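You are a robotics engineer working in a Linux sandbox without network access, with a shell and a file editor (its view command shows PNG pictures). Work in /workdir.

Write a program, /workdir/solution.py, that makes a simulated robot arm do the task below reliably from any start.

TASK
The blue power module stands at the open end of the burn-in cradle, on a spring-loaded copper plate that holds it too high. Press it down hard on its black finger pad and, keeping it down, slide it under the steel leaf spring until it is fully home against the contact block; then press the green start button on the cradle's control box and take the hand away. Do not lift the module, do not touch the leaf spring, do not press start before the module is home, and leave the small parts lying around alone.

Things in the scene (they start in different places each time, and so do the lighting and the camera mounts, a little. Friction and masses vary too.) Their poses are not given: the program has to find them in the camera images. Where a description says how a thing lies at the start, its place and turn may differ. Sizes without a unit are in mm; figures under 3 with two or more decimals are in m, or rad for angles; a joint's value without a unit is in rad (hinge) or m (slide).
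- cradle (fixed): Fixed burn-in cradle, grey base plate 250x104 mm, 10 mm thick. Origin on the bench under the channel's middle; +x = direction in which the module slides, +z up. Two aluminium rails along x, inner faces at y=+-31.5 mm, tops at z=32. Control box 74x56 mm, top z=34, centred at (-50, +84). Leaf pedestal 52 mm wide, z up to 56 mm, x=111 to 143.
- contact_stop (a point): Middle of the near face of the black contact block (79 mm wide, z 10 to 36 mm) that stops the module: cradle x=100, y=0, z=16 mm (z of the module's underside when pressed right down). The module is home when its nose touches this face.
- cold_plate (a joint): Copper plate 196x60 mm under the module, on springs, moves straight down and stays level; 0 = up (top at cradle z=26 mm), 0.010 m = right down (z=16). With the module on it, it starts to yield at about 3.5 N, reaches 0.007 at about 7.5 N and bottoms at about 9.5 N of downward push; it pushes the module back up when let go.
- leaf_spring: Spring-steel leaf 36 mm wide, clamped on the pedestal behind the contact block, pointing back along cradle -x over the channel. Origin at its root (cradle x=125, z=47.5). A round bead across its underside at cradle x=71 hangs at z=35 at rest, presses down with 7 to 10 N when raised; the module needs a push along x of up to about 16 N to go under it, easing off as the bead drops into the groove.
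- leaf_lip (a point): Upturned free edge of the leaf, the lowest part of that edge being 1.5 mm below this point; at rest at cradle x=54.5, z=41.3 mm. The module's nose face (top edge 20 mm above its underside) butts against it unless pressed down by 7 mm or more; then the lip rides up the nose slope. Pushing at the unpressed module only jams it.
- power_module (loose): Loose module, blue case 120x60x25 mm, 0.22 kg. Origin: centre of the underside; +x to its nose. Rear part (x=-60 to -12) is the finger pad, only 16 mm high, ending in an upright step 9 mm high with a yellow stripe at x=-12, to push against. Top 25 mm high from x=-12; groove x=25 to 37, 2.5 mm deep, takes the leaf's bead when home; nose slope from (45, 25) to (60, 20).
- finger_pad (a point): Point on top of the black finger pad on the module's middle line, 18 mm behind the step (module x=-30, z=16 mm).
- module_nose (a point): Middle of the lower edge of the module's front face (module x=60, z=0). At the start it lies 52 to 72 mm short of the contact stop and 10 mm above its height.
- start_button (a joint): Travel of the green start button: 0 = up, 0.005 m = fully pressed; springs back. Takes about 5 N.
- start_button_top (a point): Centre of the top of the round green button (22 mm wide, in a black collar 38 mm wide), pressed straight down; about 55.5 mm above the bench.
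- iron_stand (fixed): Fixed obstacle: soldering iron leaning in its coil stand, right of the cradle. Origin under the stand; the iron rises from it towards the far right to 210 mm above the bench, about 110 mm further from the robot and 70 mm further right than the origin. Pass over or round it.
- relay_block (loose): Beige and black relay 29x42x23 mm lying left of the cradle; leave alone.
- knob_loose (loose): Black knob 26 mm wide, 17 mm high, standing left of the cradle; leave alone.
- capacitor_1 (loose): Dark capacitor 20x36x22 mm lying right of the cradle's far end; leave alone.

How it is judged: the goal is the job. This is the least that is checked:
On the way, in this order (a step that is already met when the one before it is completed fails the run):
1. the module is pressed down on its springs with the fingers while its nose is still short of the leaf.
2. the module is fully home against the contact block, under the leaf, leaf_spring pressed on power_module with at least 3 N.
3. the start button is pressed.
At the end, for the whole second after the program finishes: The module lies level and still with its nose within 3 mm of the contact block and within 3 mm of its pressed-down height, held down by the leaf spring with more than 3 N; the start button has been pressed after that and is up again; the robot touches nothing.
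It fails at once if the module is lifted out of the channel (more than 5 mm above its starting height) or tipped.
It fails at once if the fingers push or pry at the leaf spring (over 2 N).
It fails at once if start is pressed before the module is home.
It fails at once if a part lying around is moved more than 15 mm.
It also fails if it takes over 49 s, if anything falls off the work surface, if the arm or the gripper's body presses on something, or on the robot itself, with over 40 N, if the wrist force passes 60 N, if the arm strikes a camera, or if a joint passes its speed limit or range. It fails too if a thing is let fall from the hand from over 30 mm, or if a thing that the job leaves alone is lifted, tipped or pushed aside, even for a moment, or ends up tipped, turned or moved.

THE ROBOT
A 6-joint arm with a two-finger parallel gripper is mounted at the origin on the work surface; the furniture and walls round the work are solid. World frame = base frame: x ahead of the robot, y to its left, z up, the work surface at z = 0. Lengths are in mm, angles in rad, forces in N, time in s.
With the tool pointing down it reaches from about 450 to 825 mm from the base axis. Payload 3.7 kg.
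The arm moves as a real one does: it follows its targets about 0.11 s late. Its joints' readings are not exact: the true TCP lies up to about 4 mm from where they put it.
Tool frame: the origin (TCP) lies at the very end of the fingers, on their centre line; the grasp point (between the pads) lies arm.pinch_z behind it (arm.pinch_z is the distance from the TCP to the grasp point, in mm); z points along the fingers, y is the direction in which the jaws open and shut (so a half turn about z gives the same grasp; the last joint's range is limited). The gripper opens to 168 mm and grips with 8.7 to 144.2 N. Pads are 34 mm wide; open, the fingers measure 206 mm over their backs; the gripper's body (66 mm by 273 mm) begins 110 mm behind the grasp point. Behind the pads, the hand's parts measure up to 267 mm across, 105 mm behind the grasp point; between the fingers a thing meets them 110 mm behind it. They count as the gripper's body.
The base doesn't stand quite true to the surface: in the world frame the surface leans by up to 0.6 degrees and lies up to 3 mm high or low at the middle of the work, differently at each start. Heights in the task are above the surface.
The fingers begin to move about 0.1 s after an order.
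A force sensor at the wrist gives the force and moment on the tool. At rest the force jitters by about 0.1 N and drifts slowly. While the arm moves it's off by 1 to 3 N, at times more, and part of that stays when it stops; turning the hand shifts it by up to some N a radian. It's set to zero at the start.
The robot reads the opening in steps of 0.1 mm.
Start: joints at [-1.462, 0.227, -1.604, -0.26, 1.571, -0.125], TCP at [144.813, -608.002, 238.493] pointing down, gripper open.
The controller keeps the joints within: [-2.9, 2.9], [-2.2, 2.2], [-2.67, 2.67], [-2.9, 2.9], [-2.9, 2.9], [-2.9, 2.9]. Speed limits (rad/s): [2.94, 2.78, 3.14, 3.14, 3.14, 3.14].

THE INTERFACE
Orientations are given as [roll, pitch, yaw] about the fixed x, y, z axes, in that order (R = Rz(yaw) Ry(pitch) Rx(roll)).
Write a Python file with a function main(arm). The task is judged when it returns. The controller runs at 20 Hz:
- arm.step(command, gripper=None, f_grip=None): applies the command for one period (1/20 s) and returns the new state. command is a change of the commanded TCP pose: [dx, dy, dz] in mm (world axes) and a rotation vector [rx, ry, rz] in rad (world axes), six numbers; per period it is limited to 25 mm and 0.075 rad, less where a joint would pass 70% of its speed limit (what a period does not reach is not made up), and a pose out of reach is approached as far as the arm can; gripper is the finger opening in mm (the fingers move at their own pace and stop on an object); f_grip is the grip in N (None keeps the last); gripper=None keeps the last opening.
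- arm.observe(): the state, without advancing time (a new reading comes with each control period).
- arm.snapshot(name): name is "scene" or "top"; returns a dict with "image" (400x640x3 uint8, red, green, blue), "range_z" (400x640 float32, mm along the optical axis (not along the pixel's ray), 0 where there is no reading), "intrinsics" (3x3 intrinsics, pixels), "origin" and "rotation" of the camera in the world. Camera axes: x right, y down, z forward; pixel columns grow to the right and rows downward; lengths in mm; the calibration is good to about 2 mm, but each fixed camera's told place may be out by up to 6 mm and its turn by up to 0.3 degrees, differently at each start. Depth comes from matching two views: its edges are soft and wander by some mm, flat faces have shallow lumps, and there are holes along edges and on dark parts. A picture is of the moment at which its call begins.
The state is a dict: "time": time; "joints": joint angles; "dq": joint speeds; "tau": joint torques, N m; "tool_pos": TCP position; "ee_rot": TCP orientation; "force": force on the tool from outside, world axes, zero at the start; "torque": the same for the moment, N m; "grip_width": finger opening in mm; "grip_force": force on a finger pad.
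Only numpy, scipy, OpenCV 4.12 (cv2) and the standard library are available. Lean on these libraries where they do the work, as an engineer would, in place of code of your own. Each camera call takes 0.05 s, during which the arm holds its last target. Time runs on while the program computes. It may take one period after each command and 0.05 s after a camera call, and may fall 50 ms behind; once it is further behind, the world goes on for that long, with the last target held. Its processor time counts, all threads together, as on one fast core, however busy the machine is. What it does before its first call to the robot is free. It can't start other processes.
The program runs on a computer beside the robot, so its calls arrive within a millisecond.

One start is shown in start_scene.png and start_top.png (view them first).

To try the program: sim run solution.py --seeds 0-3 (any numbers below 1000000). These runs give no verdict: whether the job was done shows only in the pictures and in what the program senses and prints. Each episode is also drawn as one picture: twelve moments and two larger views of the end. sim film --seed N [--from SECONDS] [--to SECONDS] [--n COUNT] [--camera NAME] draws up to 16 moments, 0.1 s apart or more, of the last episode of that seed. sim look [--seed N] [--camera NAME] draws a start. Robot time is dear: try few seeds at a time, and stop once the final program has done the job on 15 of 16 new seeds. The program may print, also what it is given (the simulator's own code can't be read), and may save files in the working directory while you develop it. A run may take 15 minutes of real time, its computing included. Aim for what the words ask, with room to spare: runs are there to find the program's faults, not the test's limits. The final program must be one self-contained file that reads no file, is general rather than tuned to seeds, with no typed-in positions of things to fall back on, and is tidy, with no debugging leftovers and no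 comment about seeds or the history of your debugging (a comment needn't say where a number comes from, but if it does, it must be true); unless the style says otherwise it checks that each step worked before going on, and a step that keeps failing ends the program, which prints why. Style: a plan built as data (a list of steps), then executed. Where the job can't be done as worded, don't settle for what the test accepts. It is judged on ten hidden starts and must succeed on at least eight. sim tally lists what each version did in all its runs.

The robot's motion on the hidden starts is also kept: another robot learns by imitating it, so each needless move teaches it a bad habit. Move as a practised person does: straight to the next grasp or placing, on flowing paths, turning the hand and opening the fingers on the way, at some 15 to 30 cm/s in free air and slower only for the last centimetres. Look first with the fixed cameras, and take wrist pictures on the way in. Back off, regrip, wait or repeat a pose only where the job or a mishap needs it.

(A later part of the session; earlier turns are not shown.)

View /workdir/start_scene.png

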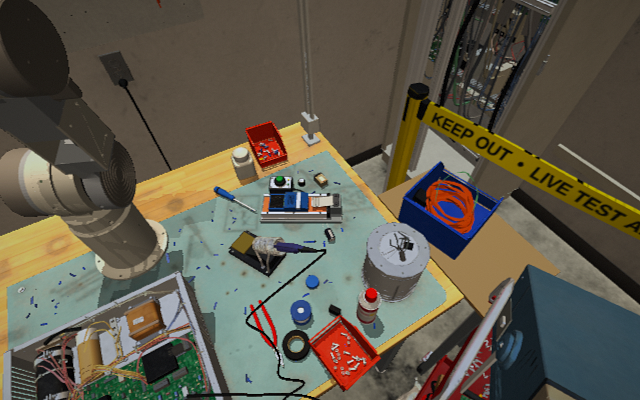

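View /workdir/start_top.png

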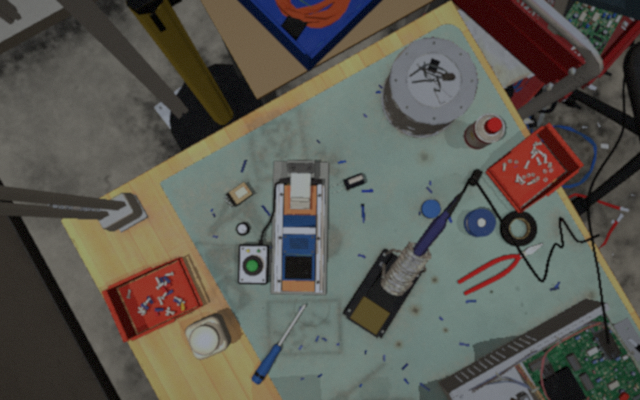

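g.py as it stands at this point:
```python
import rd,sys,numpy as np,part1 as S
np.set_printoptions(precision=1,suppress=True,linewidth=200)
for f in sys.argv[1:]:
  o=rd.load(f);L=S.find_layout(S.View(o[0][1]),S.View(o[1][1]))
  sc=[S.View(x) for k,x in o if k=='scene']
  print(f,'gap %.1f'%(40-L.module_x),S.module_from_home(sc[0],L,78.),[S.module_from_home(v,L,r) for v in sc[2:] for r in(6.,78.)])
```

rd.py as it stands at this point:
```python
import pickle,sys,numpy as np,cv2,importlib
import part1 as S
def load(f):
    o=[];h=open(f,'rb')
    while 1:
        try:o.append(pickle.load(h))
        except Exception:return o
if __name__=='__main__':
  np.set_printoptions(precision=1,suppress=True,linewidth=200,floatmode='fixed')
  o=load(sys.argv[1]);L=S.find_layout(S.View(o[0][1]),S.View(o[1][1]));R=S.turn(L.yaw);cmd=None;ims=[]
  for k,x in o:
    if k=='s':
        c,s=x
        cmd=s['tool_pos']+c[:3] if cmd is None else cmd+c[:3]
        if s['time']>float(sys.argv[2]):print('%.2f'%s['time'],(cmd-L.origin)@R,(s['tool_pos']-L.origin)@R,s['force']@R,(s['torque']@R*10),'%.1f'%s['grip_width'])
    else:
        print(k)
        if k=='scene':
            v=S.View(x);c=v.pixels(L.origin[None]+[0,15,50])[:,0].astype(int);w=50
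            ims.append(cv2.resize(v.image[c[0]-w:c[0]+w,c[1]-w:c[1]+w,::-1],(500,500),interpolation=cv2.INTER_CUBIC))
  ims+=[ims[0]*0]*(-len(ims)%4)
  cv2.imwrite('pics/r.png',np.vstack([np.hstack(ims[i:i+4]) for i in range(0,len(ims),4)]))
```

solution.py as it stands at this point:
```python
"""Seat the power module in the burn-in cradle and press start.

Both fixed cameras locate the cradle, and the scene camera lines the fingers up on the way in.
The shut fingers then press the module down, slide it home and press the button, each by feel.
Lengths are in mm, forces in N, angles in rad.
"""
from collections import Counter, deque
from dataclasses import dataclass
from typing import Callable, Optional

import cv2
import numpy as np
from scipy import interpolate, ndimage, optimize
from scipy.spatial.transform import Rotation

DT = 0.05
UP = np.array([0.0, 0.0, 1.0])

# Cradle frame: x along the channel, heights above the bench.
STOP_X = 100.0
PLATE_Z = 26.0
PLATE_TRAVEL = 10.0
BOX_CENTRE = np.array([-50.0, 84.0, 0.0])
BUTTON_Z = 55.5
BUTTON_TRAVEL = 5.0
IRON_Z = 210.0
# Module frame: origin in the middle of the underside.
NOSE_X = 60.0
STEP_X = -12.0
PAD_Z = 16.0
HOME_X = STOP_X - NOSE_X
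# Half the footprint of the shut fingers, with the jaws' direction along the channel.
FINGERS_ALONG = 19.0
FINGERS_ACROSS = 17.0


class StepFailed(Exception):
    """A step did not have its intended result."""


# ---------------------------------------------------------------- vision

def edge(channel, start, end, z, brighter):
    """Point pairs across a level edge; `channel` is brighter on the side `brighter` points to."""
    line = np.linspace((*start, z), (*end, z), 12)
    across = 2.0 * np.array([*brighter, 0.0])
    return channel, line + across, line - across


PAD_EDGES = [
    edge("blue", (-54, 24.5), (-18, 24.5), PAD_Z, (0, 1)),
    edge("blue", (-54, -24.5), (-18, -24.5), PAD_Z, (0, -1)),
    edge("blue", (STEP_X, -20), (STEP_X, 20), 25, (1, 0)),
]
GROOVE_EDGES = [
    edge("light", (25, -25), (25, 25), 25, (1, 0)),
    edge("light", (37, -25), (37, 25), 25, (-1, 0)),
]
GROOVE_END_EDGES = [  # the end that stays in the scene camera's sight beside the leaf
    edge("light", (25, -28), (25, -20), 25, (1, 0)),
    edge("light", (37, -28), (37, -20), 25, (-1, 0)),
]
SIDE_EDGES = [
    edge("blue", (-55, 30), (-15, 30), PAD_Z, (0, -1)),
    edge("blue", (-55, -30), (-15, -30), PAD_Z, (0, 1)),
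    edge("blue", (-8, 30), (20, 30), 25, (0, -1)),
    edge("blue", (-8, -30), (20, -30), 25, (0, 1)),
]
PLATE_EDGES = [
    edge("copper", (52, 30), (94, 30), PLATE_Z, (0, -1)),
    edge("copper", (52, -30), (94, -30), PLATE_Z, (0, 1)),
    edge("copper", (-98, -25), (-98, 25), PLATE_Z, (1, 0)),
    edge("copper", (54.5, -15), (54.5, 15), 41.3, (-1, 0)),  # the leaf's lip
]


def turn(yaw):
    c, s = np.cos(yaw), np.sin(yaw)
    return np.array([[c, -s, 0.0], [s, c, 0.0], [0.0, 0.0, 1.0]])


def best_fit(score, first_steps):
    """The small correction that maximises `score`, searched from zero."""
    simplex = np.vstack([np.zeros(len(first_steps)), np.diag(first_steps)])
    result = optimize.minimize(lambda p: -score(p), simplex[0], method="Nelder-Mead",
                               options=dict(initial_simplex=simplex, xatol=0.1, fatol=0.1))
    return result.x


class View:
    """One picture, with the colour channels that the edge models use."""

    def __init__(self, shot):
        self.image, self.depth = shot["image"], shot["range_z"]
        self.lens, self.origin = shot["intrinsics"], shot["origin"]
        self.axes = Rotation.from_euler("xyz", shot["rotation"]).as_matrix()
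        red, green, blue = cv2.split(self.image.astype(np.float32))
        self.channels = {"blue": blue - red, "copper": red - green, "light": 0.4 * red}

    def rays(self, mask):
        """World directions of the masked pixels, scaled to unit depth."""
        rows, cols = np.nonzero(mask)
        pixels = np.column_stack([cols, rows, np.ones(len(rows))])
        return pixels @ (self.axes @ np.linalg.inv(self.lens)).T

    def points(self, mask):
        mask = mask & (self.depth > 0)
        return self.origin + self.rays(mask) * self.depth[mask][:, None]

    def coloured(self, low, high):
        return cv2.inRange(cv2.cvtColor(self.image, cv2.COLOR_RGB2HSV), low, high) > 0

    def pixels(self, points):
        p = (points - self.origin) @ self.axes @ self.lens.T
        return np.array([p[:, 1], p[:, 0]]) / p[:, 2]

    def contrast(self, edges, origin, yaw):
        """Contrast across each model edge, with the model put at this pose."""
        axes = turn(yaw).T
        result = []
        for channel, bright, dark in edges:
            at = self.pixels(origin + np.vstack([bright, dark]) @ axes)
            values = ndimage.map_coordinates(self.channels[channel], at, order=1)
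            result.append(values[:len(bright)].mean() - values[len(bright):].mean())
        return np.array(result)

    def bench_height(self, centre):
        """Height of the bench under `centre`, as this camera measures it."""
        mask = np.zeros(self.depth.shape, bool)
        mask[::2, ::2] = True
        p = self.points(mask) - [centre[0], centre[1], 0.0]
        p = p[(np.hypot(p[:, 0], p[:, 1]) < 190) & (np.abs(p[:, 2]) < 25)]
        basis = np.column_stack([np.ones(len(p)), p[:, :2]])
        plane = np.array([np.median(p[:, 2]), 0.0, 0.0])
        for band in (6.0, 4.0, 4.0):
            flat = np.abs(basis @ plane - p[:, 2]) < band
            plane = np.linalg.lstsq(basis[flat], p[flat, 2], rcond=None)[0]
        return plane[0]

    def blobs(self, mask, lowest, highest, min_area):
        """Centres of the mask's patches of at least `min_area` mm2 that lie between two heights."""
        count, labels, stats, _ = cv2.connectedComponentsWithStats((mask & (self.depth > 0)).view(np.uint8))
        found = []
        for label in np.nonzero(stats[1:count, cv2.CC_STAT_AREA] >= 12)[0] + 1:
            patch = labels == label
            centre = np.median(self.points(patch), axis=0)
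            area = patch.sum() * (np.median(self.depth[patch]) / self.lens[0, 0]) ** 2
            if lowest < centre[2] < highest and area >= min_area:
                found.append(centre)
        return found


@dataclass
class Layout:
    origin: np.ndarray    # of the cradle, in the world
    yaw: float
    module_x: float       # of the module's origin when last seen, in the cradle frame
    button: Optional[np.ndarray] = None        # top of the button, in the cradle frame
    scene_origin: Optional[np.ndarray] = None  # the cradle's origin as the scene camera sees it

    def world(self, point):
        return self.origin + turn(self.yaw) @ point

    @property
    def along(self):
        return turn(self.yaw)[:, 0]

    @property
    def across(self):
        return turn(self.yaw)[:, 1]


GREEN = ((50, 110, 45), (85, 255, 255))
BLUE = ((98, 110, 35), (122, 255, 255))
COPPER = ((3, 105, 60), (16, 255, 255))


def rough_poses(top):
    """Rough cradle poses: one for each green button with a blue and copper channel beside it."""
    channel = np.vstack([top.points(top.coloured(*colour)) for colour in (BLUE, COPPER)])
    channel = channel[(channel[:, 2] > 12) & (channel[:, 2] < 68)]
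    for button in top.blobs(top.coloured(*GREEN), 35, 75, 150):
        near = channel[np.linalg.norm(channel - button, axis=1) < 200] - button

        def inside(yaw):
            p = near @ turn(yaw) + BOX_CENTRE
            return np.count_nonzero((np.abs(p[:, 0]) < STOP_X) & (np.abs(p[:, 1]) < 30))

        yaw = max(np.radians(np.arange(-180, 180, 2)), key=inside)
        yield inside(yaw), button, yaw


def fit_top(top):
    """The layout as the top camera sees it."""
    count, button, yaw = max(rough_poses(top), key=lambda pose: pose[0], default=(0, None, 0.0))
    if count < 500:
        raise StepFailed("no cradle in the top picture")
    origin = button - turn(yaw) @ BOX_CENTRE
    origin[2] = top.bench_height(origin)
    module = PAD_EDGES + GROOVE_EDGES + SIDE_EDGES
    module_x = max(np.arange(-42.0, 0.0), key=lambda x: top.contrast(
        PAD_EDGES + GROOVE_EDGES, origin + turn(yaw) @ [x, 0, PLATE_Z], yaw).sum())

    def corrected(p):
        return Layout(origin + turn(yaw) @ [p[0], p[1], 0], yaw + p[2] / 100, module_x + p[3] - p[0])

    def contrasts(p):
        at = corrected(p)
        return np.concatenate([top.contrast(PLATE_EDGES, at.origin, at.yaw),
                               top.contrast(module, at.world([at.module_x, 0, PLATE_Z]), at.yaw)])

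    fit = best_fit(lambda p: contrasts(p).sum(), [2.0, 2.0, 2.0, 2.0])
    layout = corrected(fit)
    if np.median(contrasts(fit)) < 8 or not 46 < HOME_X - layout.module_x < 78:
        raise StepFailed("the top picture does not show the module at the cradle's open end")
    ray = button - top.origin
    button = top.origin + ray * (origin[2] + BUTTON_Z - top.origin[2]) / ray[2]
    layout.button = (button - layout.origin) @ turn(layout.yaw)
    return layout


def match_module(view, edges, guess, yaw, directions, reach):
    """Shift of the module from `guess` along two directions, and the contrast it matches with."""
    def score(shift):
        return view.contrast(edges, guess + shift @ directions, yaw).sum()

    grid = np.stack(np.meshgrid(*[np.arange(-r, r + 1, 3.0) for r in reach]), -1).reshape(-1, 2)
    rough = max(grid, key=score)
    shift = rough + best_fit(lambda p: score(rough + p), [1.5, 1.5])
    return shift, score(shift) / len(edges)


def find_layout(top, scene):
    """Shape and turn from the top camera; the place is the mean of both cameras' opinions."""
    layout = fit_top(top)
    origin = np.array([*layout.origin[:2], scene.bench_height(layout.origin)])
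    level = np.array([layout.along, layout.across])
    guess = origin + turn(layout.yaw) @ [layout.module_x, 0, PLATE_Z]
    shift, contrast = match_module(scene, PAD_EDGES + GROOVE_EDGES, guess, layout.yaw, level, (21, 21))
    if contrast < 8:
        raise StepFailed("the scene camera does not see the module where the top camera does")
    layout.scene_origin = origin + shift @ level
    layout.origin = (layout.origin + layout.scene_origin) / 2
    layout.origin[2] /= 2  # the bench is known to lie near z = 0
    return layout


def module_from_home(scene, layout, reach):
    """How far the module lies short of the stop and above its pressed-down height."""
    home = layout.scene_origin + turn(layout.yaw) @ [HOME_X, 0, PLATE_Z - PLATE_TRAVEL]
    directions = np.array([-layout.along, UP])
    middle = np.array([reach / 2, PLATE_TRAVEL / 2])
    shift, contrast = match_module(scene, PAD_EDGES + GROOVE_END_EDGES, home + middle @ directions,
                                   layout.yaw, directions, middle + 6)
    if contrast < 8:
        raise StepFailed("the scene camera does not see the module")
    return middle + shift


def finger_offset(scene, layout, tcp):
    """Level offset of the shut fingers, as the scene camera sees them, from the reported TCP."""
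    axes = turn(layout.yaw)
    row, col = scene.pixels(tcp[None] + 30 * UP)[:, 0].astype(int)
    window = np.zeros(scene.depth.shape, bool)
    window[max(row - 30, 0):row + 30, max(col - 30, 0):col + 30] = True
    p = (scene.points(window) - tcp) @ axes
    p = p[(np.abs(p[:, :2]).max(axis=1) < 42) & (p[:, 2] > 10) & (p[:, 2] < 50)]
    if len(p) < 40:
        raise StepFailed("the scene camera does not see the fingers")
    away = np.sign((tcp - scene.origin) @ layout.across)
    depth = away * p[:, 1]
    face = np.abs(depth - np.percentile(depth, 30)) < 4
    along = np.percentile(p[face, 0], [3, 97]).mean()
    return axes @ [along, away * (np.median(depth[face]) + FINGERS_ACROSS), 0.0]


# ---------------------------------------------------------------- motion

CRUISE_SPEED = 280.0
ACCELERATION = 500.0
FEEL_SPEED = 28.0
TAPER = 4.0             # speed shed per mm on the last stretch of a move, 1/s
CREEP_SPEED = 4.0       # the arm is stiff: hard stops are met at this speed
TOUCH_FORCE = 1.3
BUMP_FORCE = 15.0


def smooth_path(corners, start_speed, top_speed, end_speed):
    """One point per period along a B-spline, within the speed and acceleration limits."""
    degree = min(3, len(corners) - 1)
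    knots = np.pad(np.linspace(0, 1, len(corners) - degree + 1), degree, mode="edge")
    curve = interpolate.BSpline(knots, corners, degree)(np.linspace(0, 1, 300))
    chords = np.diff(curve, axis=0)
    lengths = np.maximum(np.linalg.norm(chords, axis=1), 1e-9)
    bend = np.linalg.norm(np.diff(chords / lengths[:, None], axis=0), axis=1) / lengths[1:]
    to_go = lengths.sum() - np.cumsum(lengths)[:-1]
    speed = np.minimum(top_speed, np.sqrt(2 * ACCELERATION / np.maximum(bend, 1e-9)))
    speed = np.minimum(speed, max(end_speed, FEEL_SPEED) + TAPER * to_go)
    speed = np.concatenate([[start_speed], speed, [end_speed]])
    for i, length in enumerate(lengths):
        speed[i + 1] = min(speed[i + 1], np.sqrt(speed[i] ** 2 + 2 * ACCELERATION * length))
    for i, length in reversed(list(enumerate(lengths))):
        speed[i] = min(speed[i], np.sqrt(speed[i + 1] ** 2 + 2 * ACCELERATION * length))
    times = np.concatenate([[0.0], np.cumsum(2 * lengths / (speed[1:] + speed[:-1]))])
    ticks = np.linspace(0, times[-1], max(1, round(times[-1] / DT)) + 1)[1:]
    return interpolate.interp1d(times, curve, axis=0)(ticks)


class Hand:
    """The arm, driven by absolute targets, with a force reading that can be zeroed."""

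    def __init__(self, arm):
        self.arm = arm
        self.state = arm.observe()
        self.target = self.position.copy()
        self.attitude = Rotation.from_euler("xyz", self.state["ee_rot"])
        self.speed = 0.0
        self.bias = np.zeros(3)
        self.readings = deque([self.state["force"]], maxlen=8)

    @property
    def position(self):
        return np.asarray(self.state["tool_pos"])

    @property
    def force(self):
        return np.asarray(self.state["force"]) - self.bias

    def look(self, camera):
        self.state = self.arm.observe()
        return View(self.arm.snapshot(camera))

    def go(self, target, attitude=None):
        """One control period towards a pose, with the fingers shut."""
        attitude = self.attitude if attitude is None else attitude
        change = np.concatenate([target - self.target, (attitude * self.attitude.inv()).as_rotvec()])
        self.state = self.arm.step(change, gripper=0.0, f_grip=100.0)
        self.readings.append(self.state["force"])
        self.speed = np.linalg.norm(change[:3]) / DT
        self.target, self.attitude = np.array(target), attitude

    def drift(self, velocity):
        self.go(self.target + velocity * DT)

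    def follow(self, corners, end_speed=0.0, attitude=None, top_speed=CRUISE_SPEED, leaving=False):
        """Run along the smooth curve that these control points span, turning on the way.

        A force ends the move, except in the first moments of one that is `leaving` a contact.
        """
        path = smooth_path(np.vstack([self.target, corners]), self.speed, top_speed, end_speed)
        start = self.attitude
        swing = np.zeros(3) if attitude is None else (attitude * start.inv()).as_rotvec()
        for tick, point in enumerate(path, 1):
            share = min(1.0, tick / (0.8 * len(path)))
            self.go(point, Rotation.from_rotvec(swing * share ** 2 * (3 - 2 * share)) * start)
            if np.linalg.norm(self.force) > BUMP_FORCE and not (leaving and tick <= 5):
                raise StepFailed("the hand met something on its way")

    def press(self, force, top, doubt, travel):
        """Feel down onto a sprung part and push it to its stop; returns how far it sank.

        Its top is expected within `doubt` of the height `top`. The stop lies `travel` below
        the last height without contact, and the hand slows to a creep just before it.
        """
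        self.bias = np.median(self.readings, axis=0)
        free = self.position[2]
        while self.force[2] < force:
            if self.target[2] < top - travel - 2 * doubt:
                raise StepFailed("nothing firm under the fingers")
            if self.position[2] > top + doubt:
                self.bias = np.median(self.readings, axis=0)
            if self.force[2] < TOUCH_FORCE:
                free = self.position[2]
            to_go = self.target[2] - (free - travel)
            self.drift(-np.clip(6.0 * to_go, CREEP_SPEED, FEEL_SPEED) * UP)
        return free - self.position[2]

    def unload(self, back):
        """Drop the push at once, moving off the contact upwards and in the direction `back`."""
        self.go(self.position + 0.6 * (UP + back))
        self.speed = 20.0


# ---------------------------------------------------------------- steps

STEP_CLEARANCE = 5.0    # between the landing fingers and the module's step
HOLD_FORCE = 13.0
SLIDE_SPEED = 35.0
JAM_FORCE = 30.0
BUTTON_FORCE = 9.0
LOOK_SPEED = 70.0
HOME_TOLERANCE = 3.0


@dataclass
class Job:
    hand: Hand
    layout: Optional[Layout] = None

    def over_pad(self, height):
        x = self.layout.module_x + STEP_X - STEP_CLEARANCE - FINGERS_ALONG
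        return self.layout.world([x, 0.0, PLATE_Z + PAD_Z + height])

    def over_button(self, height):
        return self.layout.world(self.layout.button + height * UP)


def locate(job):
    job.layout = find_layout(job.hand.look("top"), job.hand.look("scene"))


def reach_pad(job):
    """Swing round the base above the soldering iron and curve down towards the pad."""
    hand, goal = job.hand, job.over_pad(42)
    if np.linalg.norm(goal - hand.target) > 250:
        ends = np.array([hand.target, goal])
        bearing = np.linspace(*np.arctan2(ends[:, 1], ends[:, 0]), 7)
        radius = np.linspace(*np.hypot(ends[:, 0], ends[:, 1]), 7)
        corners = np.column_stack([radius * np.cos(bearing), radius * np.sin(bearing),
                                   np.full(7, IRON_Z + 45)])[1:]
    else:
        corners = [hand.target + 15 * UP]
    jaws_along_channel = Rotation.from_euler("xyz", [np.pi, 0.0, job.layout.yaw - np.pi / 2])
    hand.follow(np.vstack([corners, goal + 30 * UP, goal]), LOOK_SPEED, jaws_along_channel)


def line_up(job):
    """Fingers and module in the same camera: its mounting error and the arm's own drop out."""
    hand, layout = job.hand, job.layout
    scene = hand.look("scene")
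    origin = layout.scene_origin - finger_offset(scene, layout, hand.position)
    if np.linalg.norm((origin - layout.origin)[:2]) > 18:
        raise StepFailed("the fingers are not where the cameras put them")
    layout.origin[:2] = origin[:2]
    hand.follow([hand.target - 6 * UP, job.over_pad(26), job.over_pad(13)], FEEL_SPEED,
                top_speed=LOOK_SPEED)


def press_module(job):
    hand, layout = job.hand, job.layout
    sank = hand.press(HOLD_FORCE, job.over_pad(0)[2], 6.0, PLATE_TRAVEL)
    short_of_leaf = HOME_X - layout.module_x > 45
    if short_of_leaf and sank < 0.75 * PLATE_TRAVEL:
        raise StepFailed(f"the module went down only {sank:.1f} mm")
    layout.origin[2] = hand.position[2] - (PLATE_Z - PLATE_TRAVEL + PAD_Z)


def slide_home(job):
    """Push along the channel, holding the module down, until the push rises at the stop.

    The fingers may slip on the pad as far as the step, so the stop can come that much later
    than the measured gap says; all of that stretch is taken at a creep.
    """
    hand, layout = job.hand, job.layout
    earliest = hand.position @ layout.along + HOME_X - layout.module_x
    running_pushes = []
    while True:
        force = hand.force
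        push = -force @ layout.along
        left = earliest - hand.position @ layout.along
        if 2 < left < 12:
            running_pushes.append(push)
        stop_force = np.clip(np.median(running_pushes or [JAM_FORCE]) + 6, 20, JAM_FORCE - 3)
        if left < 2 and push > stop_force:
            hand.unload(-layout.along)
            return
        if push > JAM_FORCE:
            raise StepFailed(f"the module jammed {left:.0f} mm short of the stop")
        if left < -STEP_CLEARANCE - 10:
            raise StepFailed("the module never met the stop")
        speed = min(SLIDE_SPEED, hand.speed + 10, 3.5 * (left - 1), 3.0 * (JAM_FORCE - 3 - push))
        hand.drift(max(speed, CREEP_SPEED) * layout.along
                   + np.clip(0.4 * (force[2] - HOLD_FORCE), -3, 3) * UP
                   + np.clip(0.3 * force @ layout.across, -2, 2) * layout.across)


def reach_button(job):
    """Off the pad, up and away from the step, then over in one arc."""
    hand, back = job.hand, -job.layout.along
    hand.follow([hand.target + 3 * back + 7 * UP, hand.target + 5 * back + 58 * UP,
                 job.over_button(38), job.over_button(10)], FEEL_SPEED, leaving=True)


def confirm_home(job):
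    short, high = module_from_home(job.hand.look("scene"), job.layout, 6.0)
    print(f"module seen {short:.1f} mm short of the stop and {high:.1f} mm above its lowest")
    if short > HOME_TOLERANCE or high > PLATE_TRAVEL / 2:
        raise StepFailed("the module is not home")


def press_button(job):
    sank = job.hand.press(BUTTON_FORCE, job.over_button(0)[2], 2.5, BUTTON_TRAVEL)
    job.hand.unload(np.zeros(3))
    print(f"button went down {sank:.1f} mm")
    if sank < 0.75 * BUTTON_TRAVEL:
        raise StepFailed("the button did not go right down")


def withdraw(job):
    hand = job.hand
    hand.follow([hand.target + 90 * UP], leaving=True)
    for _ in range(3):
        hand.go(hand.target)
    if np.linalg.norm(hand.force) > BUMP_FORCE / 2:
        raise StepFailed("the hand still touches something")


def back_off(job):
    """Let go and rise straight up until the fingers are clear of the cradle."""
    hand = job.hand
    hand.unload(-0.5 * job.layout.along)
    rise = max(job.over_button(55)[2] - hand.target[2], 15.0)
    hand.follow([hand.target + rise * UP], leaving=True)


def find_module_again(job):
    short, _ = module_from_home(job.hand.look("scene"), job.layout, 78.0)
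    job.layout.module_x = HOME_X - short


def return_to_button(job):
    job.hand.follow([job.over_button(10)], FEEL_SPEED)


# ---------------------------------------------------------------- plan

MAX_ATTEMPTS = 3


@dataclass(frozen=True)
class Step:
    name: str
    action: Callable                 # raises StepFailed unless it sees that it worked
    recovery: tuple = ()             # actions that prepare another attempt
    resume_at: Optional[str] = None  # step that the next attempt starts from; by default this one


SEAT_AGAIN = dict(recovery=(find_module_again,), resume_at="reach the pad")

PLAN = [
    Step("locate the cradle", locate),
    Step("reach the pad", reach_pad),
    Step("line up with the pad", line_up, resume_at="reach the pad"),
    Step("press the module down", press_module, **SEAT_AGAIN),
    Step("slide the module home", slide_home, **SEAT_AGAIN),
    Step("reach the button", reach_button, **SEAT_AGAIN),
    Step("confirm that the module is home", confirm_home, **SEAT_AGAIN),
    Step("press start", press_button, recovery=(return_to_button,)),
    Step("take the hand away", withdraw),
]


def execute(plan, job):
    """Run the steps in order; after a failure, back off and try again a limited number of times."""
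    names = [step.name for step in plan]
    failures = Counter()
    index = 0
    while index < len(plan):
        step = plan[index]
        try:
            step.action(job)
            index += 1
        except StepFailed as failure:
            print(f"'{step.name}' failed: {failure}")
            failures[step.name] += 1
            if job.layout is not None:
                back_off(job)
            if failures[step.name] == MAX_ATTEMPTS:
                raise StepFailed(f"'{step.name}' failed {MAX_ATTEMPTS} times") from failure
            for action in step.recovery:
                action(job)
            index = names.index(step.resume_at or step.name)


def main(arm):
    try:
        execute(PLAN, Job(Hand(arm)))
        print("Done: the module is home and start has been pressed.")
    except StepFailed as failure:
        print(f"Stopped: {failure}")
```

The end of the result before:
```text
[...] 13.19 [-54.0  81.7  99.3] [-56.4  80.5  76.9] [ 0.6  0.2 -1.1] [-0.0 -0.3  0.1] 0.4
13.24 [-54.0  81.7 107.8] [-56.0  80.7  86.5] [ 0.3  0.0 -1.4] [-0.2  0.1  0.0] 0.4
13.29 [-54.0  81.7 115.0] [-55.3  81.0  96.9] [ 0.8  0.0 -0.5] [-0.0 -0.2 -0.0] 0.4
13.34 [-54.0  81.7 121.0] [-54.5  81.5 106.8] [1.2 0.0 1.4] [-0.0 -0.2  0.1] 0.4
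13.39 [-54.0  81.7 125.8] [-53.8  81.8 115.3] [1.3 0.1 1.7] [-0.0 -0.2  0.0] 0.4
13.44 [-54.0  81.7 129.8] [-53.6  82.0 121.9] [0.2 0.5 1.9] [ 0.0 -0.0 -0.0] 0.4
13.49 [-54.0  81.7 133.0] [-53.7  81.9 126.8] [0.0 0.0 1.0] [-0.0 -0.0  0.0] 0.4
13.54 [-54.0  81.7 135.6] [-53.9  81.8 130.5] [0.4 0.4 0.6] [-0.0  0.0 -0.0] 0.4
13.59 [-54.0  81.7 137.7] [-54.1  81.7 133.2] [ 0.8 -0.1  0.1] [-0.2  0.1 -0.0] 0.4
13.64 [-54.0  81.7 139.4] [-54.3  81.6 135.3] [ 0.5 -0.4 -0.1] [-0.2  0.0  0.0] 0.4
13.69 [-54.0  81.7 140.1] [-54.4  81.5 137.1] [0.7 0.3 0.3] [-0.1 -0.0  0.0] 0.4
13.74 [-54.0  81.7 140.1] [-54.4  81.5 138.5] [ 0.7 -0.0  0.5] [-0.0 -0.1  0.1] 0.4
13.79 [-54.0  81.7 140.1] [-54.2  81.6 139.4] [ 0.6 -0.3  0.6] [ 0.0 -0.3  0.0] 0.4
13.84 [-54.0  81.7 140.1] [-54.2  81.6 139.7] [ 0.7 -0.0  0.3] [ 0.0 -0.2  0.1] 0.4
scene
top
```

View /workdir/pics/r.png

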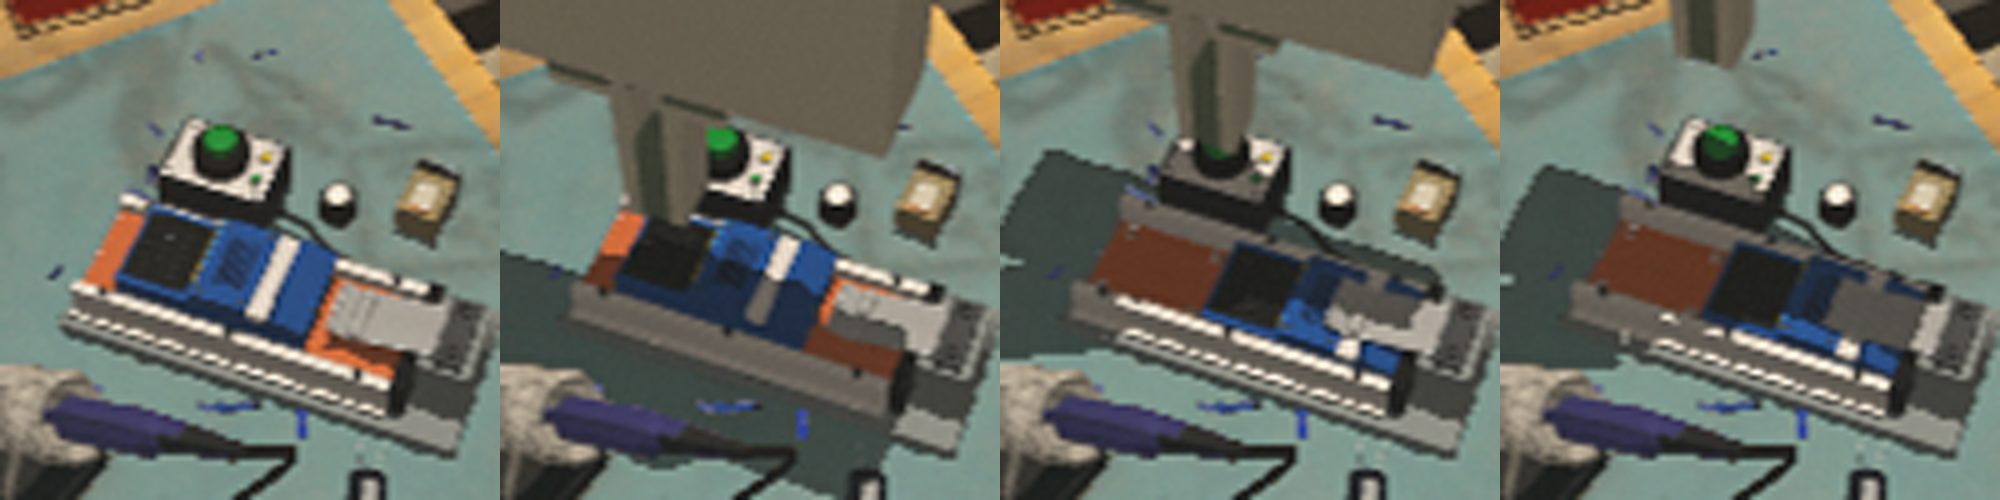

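```bash
cd /workdir; sed -i 's/edge("blue", (STEP_X, -20), (STEP_X, 20), 25, (1, 0)),/edge("blue", (-14, -20), (-14, 20), PAD_Z + 4, (1, 0)),/' part1.py; python3 g.py data/r* old/r*
cat part1.py part2.py > solution.py; cat solution.py wrap.py > dev.py; sim run dev.py --seeds 3-7
cat > summ.py <<'E'
import rd,sys,numpy as np,cv2,part1 as S
np.set_printoptions(precision=1,suppress=True,linewidth=200)
ims=[]
for f in sys.argv[1:]:
  o=rd.load(f);top=S.View(o[0][1]);L=S.find_layout(top,S.View(o[1][1]));R=S.turn(L.yaw)
  st=[x[1] for k,x in o if k=='s'];P=(np.array([s['tool_pos'] for s in st])-L.origin)@R;F=np.array([s['force'] for s in st])@R;T=np.array([s['time'] for s in st])
  on=np.nonzero((P[:,2]<50)&(abs(P[:,1])<20)&(F[:,2]>12))[0];a,b=on[0],on[-1]
  sc=[S.View(x) for k,x in o if k=='scene'];gap=40-L.module_x
  h=S.module_from_home(sc[2],L,6.)
  con=sc[2].contrast(S.PAD_EDGES+S.GROOVE_END_EDGES,L.scene_origin+R@[40-h[0],0,16+h[1]],L.yaw)
  print(f,'r %.0f yaw %.0f gap %.1f slip %.1f'%(np.hypot(*st[a]['tool_pos'][:2]),np.degrees(L.yaw),gap,P[b,0]-P[a,0]-gap),'end',P[b],'zrange',P[a:b,2].min().round(1),P[a:b,2].max().round(1),'slide %.1fs'%(T[b]-T[a]),'maxpush %.1f'%(-F[a:b-6,0]).max(),'minFz %.1f'%F[a:b,2].min(),'lastpush',-F[b-10:b+1:2,0],'free %.1f'%np.linalg.norm(F[:a-30],axis=1).max(),'\n    home',h,S.module_from_home(sc[-1],L,78.),con)
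  v=S.View(o[-2][1]);c=v.pixels(L.origin[None]+[0,15,30])[:,0].astype(int);w=50
  ims.append(cv2.resize(v.image[c[0]-w:c[0]+w,c[1]-w-10:c[1]+w+10,::-1],(480,400),interpolation=cv2.INTER_CUBIC))
ims+=[ims[0]*0]*(-len(ims)%4)
cv2.imwrite('pics/r.png',np.vstack([np.hstack(ims[i:i+4]) for i in range(0,len(ims),4)]))
E
python3 summ.py data/r*
```

View /workdir/pics/r.png

```text
data/r4e2d7d.pkl gap 55.8 [55.6 10. ] [array([ 0.5, -0.8]), array([ 0.5, -0.8]), array([ 0.5, -1.2]), array([ 0.5, -1.2])]
old/r7c0db6.pkl gap 64.2 [64.4 10. ] [array([-1.6, -1.4]), array([45.7, -9.6])]
seed 3: ran (16.22 s, 0.07 s of it while the program computed)
  peaks (forces smoothed over 0.04 s; joint_speed as a share of its limit): {'wrist_N': 41.73, 'joint_speed': 0.34}
  printed:
    /workdir/data/rc52fcb.pkl
    module seen -1.7 mm short of the stop and 1.2 mm above its lowest
    button went down 5.9 mm
    Done: the module is home and start has been pressed.
seed 4: ran (15.9 s)
  peaks (forces smoothed over 0.04 s; joint_speed as a share of its limit): {'wrist_N': 42.26, 'joint_speed': 0.34}
  printed:
    /workdir/data/r913548.pkl
    module seen 0.2 mm short of the stop and -0.6 mm above its lowest
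    button went down 5.7 mm
    Done: the module is home and start has been pressed.
seed 5: ran (15.67 s, 0.07 s of it while the program computed)
  peaks (forces smoothed over 0.04 s; joint_speed as a share of its limit): {'wrist_N': 36.55, 'joint_speed': 0.33}
  printed:
    /workdir/data/r9309ce.pkl
    module seen -0.6 mm short of the stop and 0.3 mm above its lowest
    button went down 5.8 mm
    Done: the module is home and start has been pressed.
seed 6: ran (13.9 s, 0.05 s of it while the program computed)
  peaks (forces smoothed over 0.04 s; joint_speed as a share of its limit): {'wrist_N': 34.85, 'joint_speed': 0.34}
  printed:
    /workdir/data/r4718a7.pkl
    module seen -1.2 mm short of the stop and -0.1 mm above its lowest
    button went down 5.1 mm
    Done: the module is home and start has been pressed.
seed 7: ran (16.17 s, 0.07 s of it while the program computed)
  peaks (forces smoothed over 0.04 s; joint_speed as a share of its limit): {'wrist_N': 35.9, 'joint_speed': 0.33}
  printed:
    /workdir/data/r004b87.pkl
    module seen -0.5 mm short of the stop and -0.1 mm above its lowest
    button went down 5.5 mm
    Done: the module is home and start has been pressed.
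seed 3 drawn, picture: /workdir/pics/film_13_3.png
seed 4 drawn, picture: /workdir/pics/film_13_4.png
seed 5 drawn, picture: /workdir/pics/film_13_5.png
seed 6 drawn, picture: /workdir/pics/film_13_6.png
seed 7 drawn, picture: /workdir/pics/film_13_7.png
5 run
data/r004b87.pkl r 462 yaw -11 gap 65.1 slip 7.3 end [ 8.4  1.  31.9] zrange 31.6 32.0 slide 4.3s maxpush 19.4 minFz 7.4 lastpush [10.6 10.5 10.4 11.2 19.3 23.6] free 2.8 
    home [-0.5 -0.1] [-0.5 -0.1] [71.  79.2 77.4 40.3 53. ]
data/r4718a7.pkl r 440 yaw -6 gap 51.2 slip 2.9 end [ 7.4  1.5 30.4] zrange 30.3 30.8 slide 2.8s maxpush 18.1 minFz 1.6 lastpush [10.  10.1 10.3 11.4 21.4 11.2] free 3.0 
    home [-1.2 -0.1] [-1.3 -0.1] [68.1 67.8 57.8 41.7 54.8]
data/r4e2d7d.pkl r 484 yaw -17 gap 55.8 slip 5.2 end [ 7.7 -0.6 30.7] zrange 30.7 30.9 slide 4.0s maxpush 17.7 minFz 6.9 lastpush [ 9.5  9.6  9.7 11.5 22.4 10.9] free 2.6 
    home [ 0.5 -0.8] [ 0.5 -1.2] [23.1 71.5 47.6 46.7 61.6]
data/r913548.pkl r 457 yaw -15 gap 59.7 slip 6.5 end [12.8  4.4 32.3] zrange 32.3 32.7 slide 4.6s maxpush 27.0 minFz 2.9 lastpush [14.9 15.3 14.9 15.6 27.  13. ] free 3.6 
    home [ 0.2 -0.6] [ 0.3 -0.6] [75.2 79.4 76.3 44.4 52.4]
data/r9309ce.pkl r 479 yaw -9 gap 70.6 slip 5.6 end [ 8.2  0.7 31.1] zrange 31.0 31.3 slide 4.2s maxpush 17.5 minFz 6.2 lastpush [10.9 10.6 10.6 11.8 23.6  8. ] free 3.0 
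    home [-0.6  0.3] [-0.6  0.3] [78.7 92.3 72.6 48.8 58.9]
data/rc52fcb.pkl r 455 yaw -0 gap 68.4 slip 5.8 end [ 9.1  2.5 30.6] zrange 29.7 30.7 slide 4.7s maxpush 27.1 minFz 2.3 lastpush [14.8 14.8 14.8 15.8 24.3 13.1] free 3.4 
    home [-1.7  1.2] [-1.7  1.2] [74.9 70.4 50.7 38.5 56. ]
```

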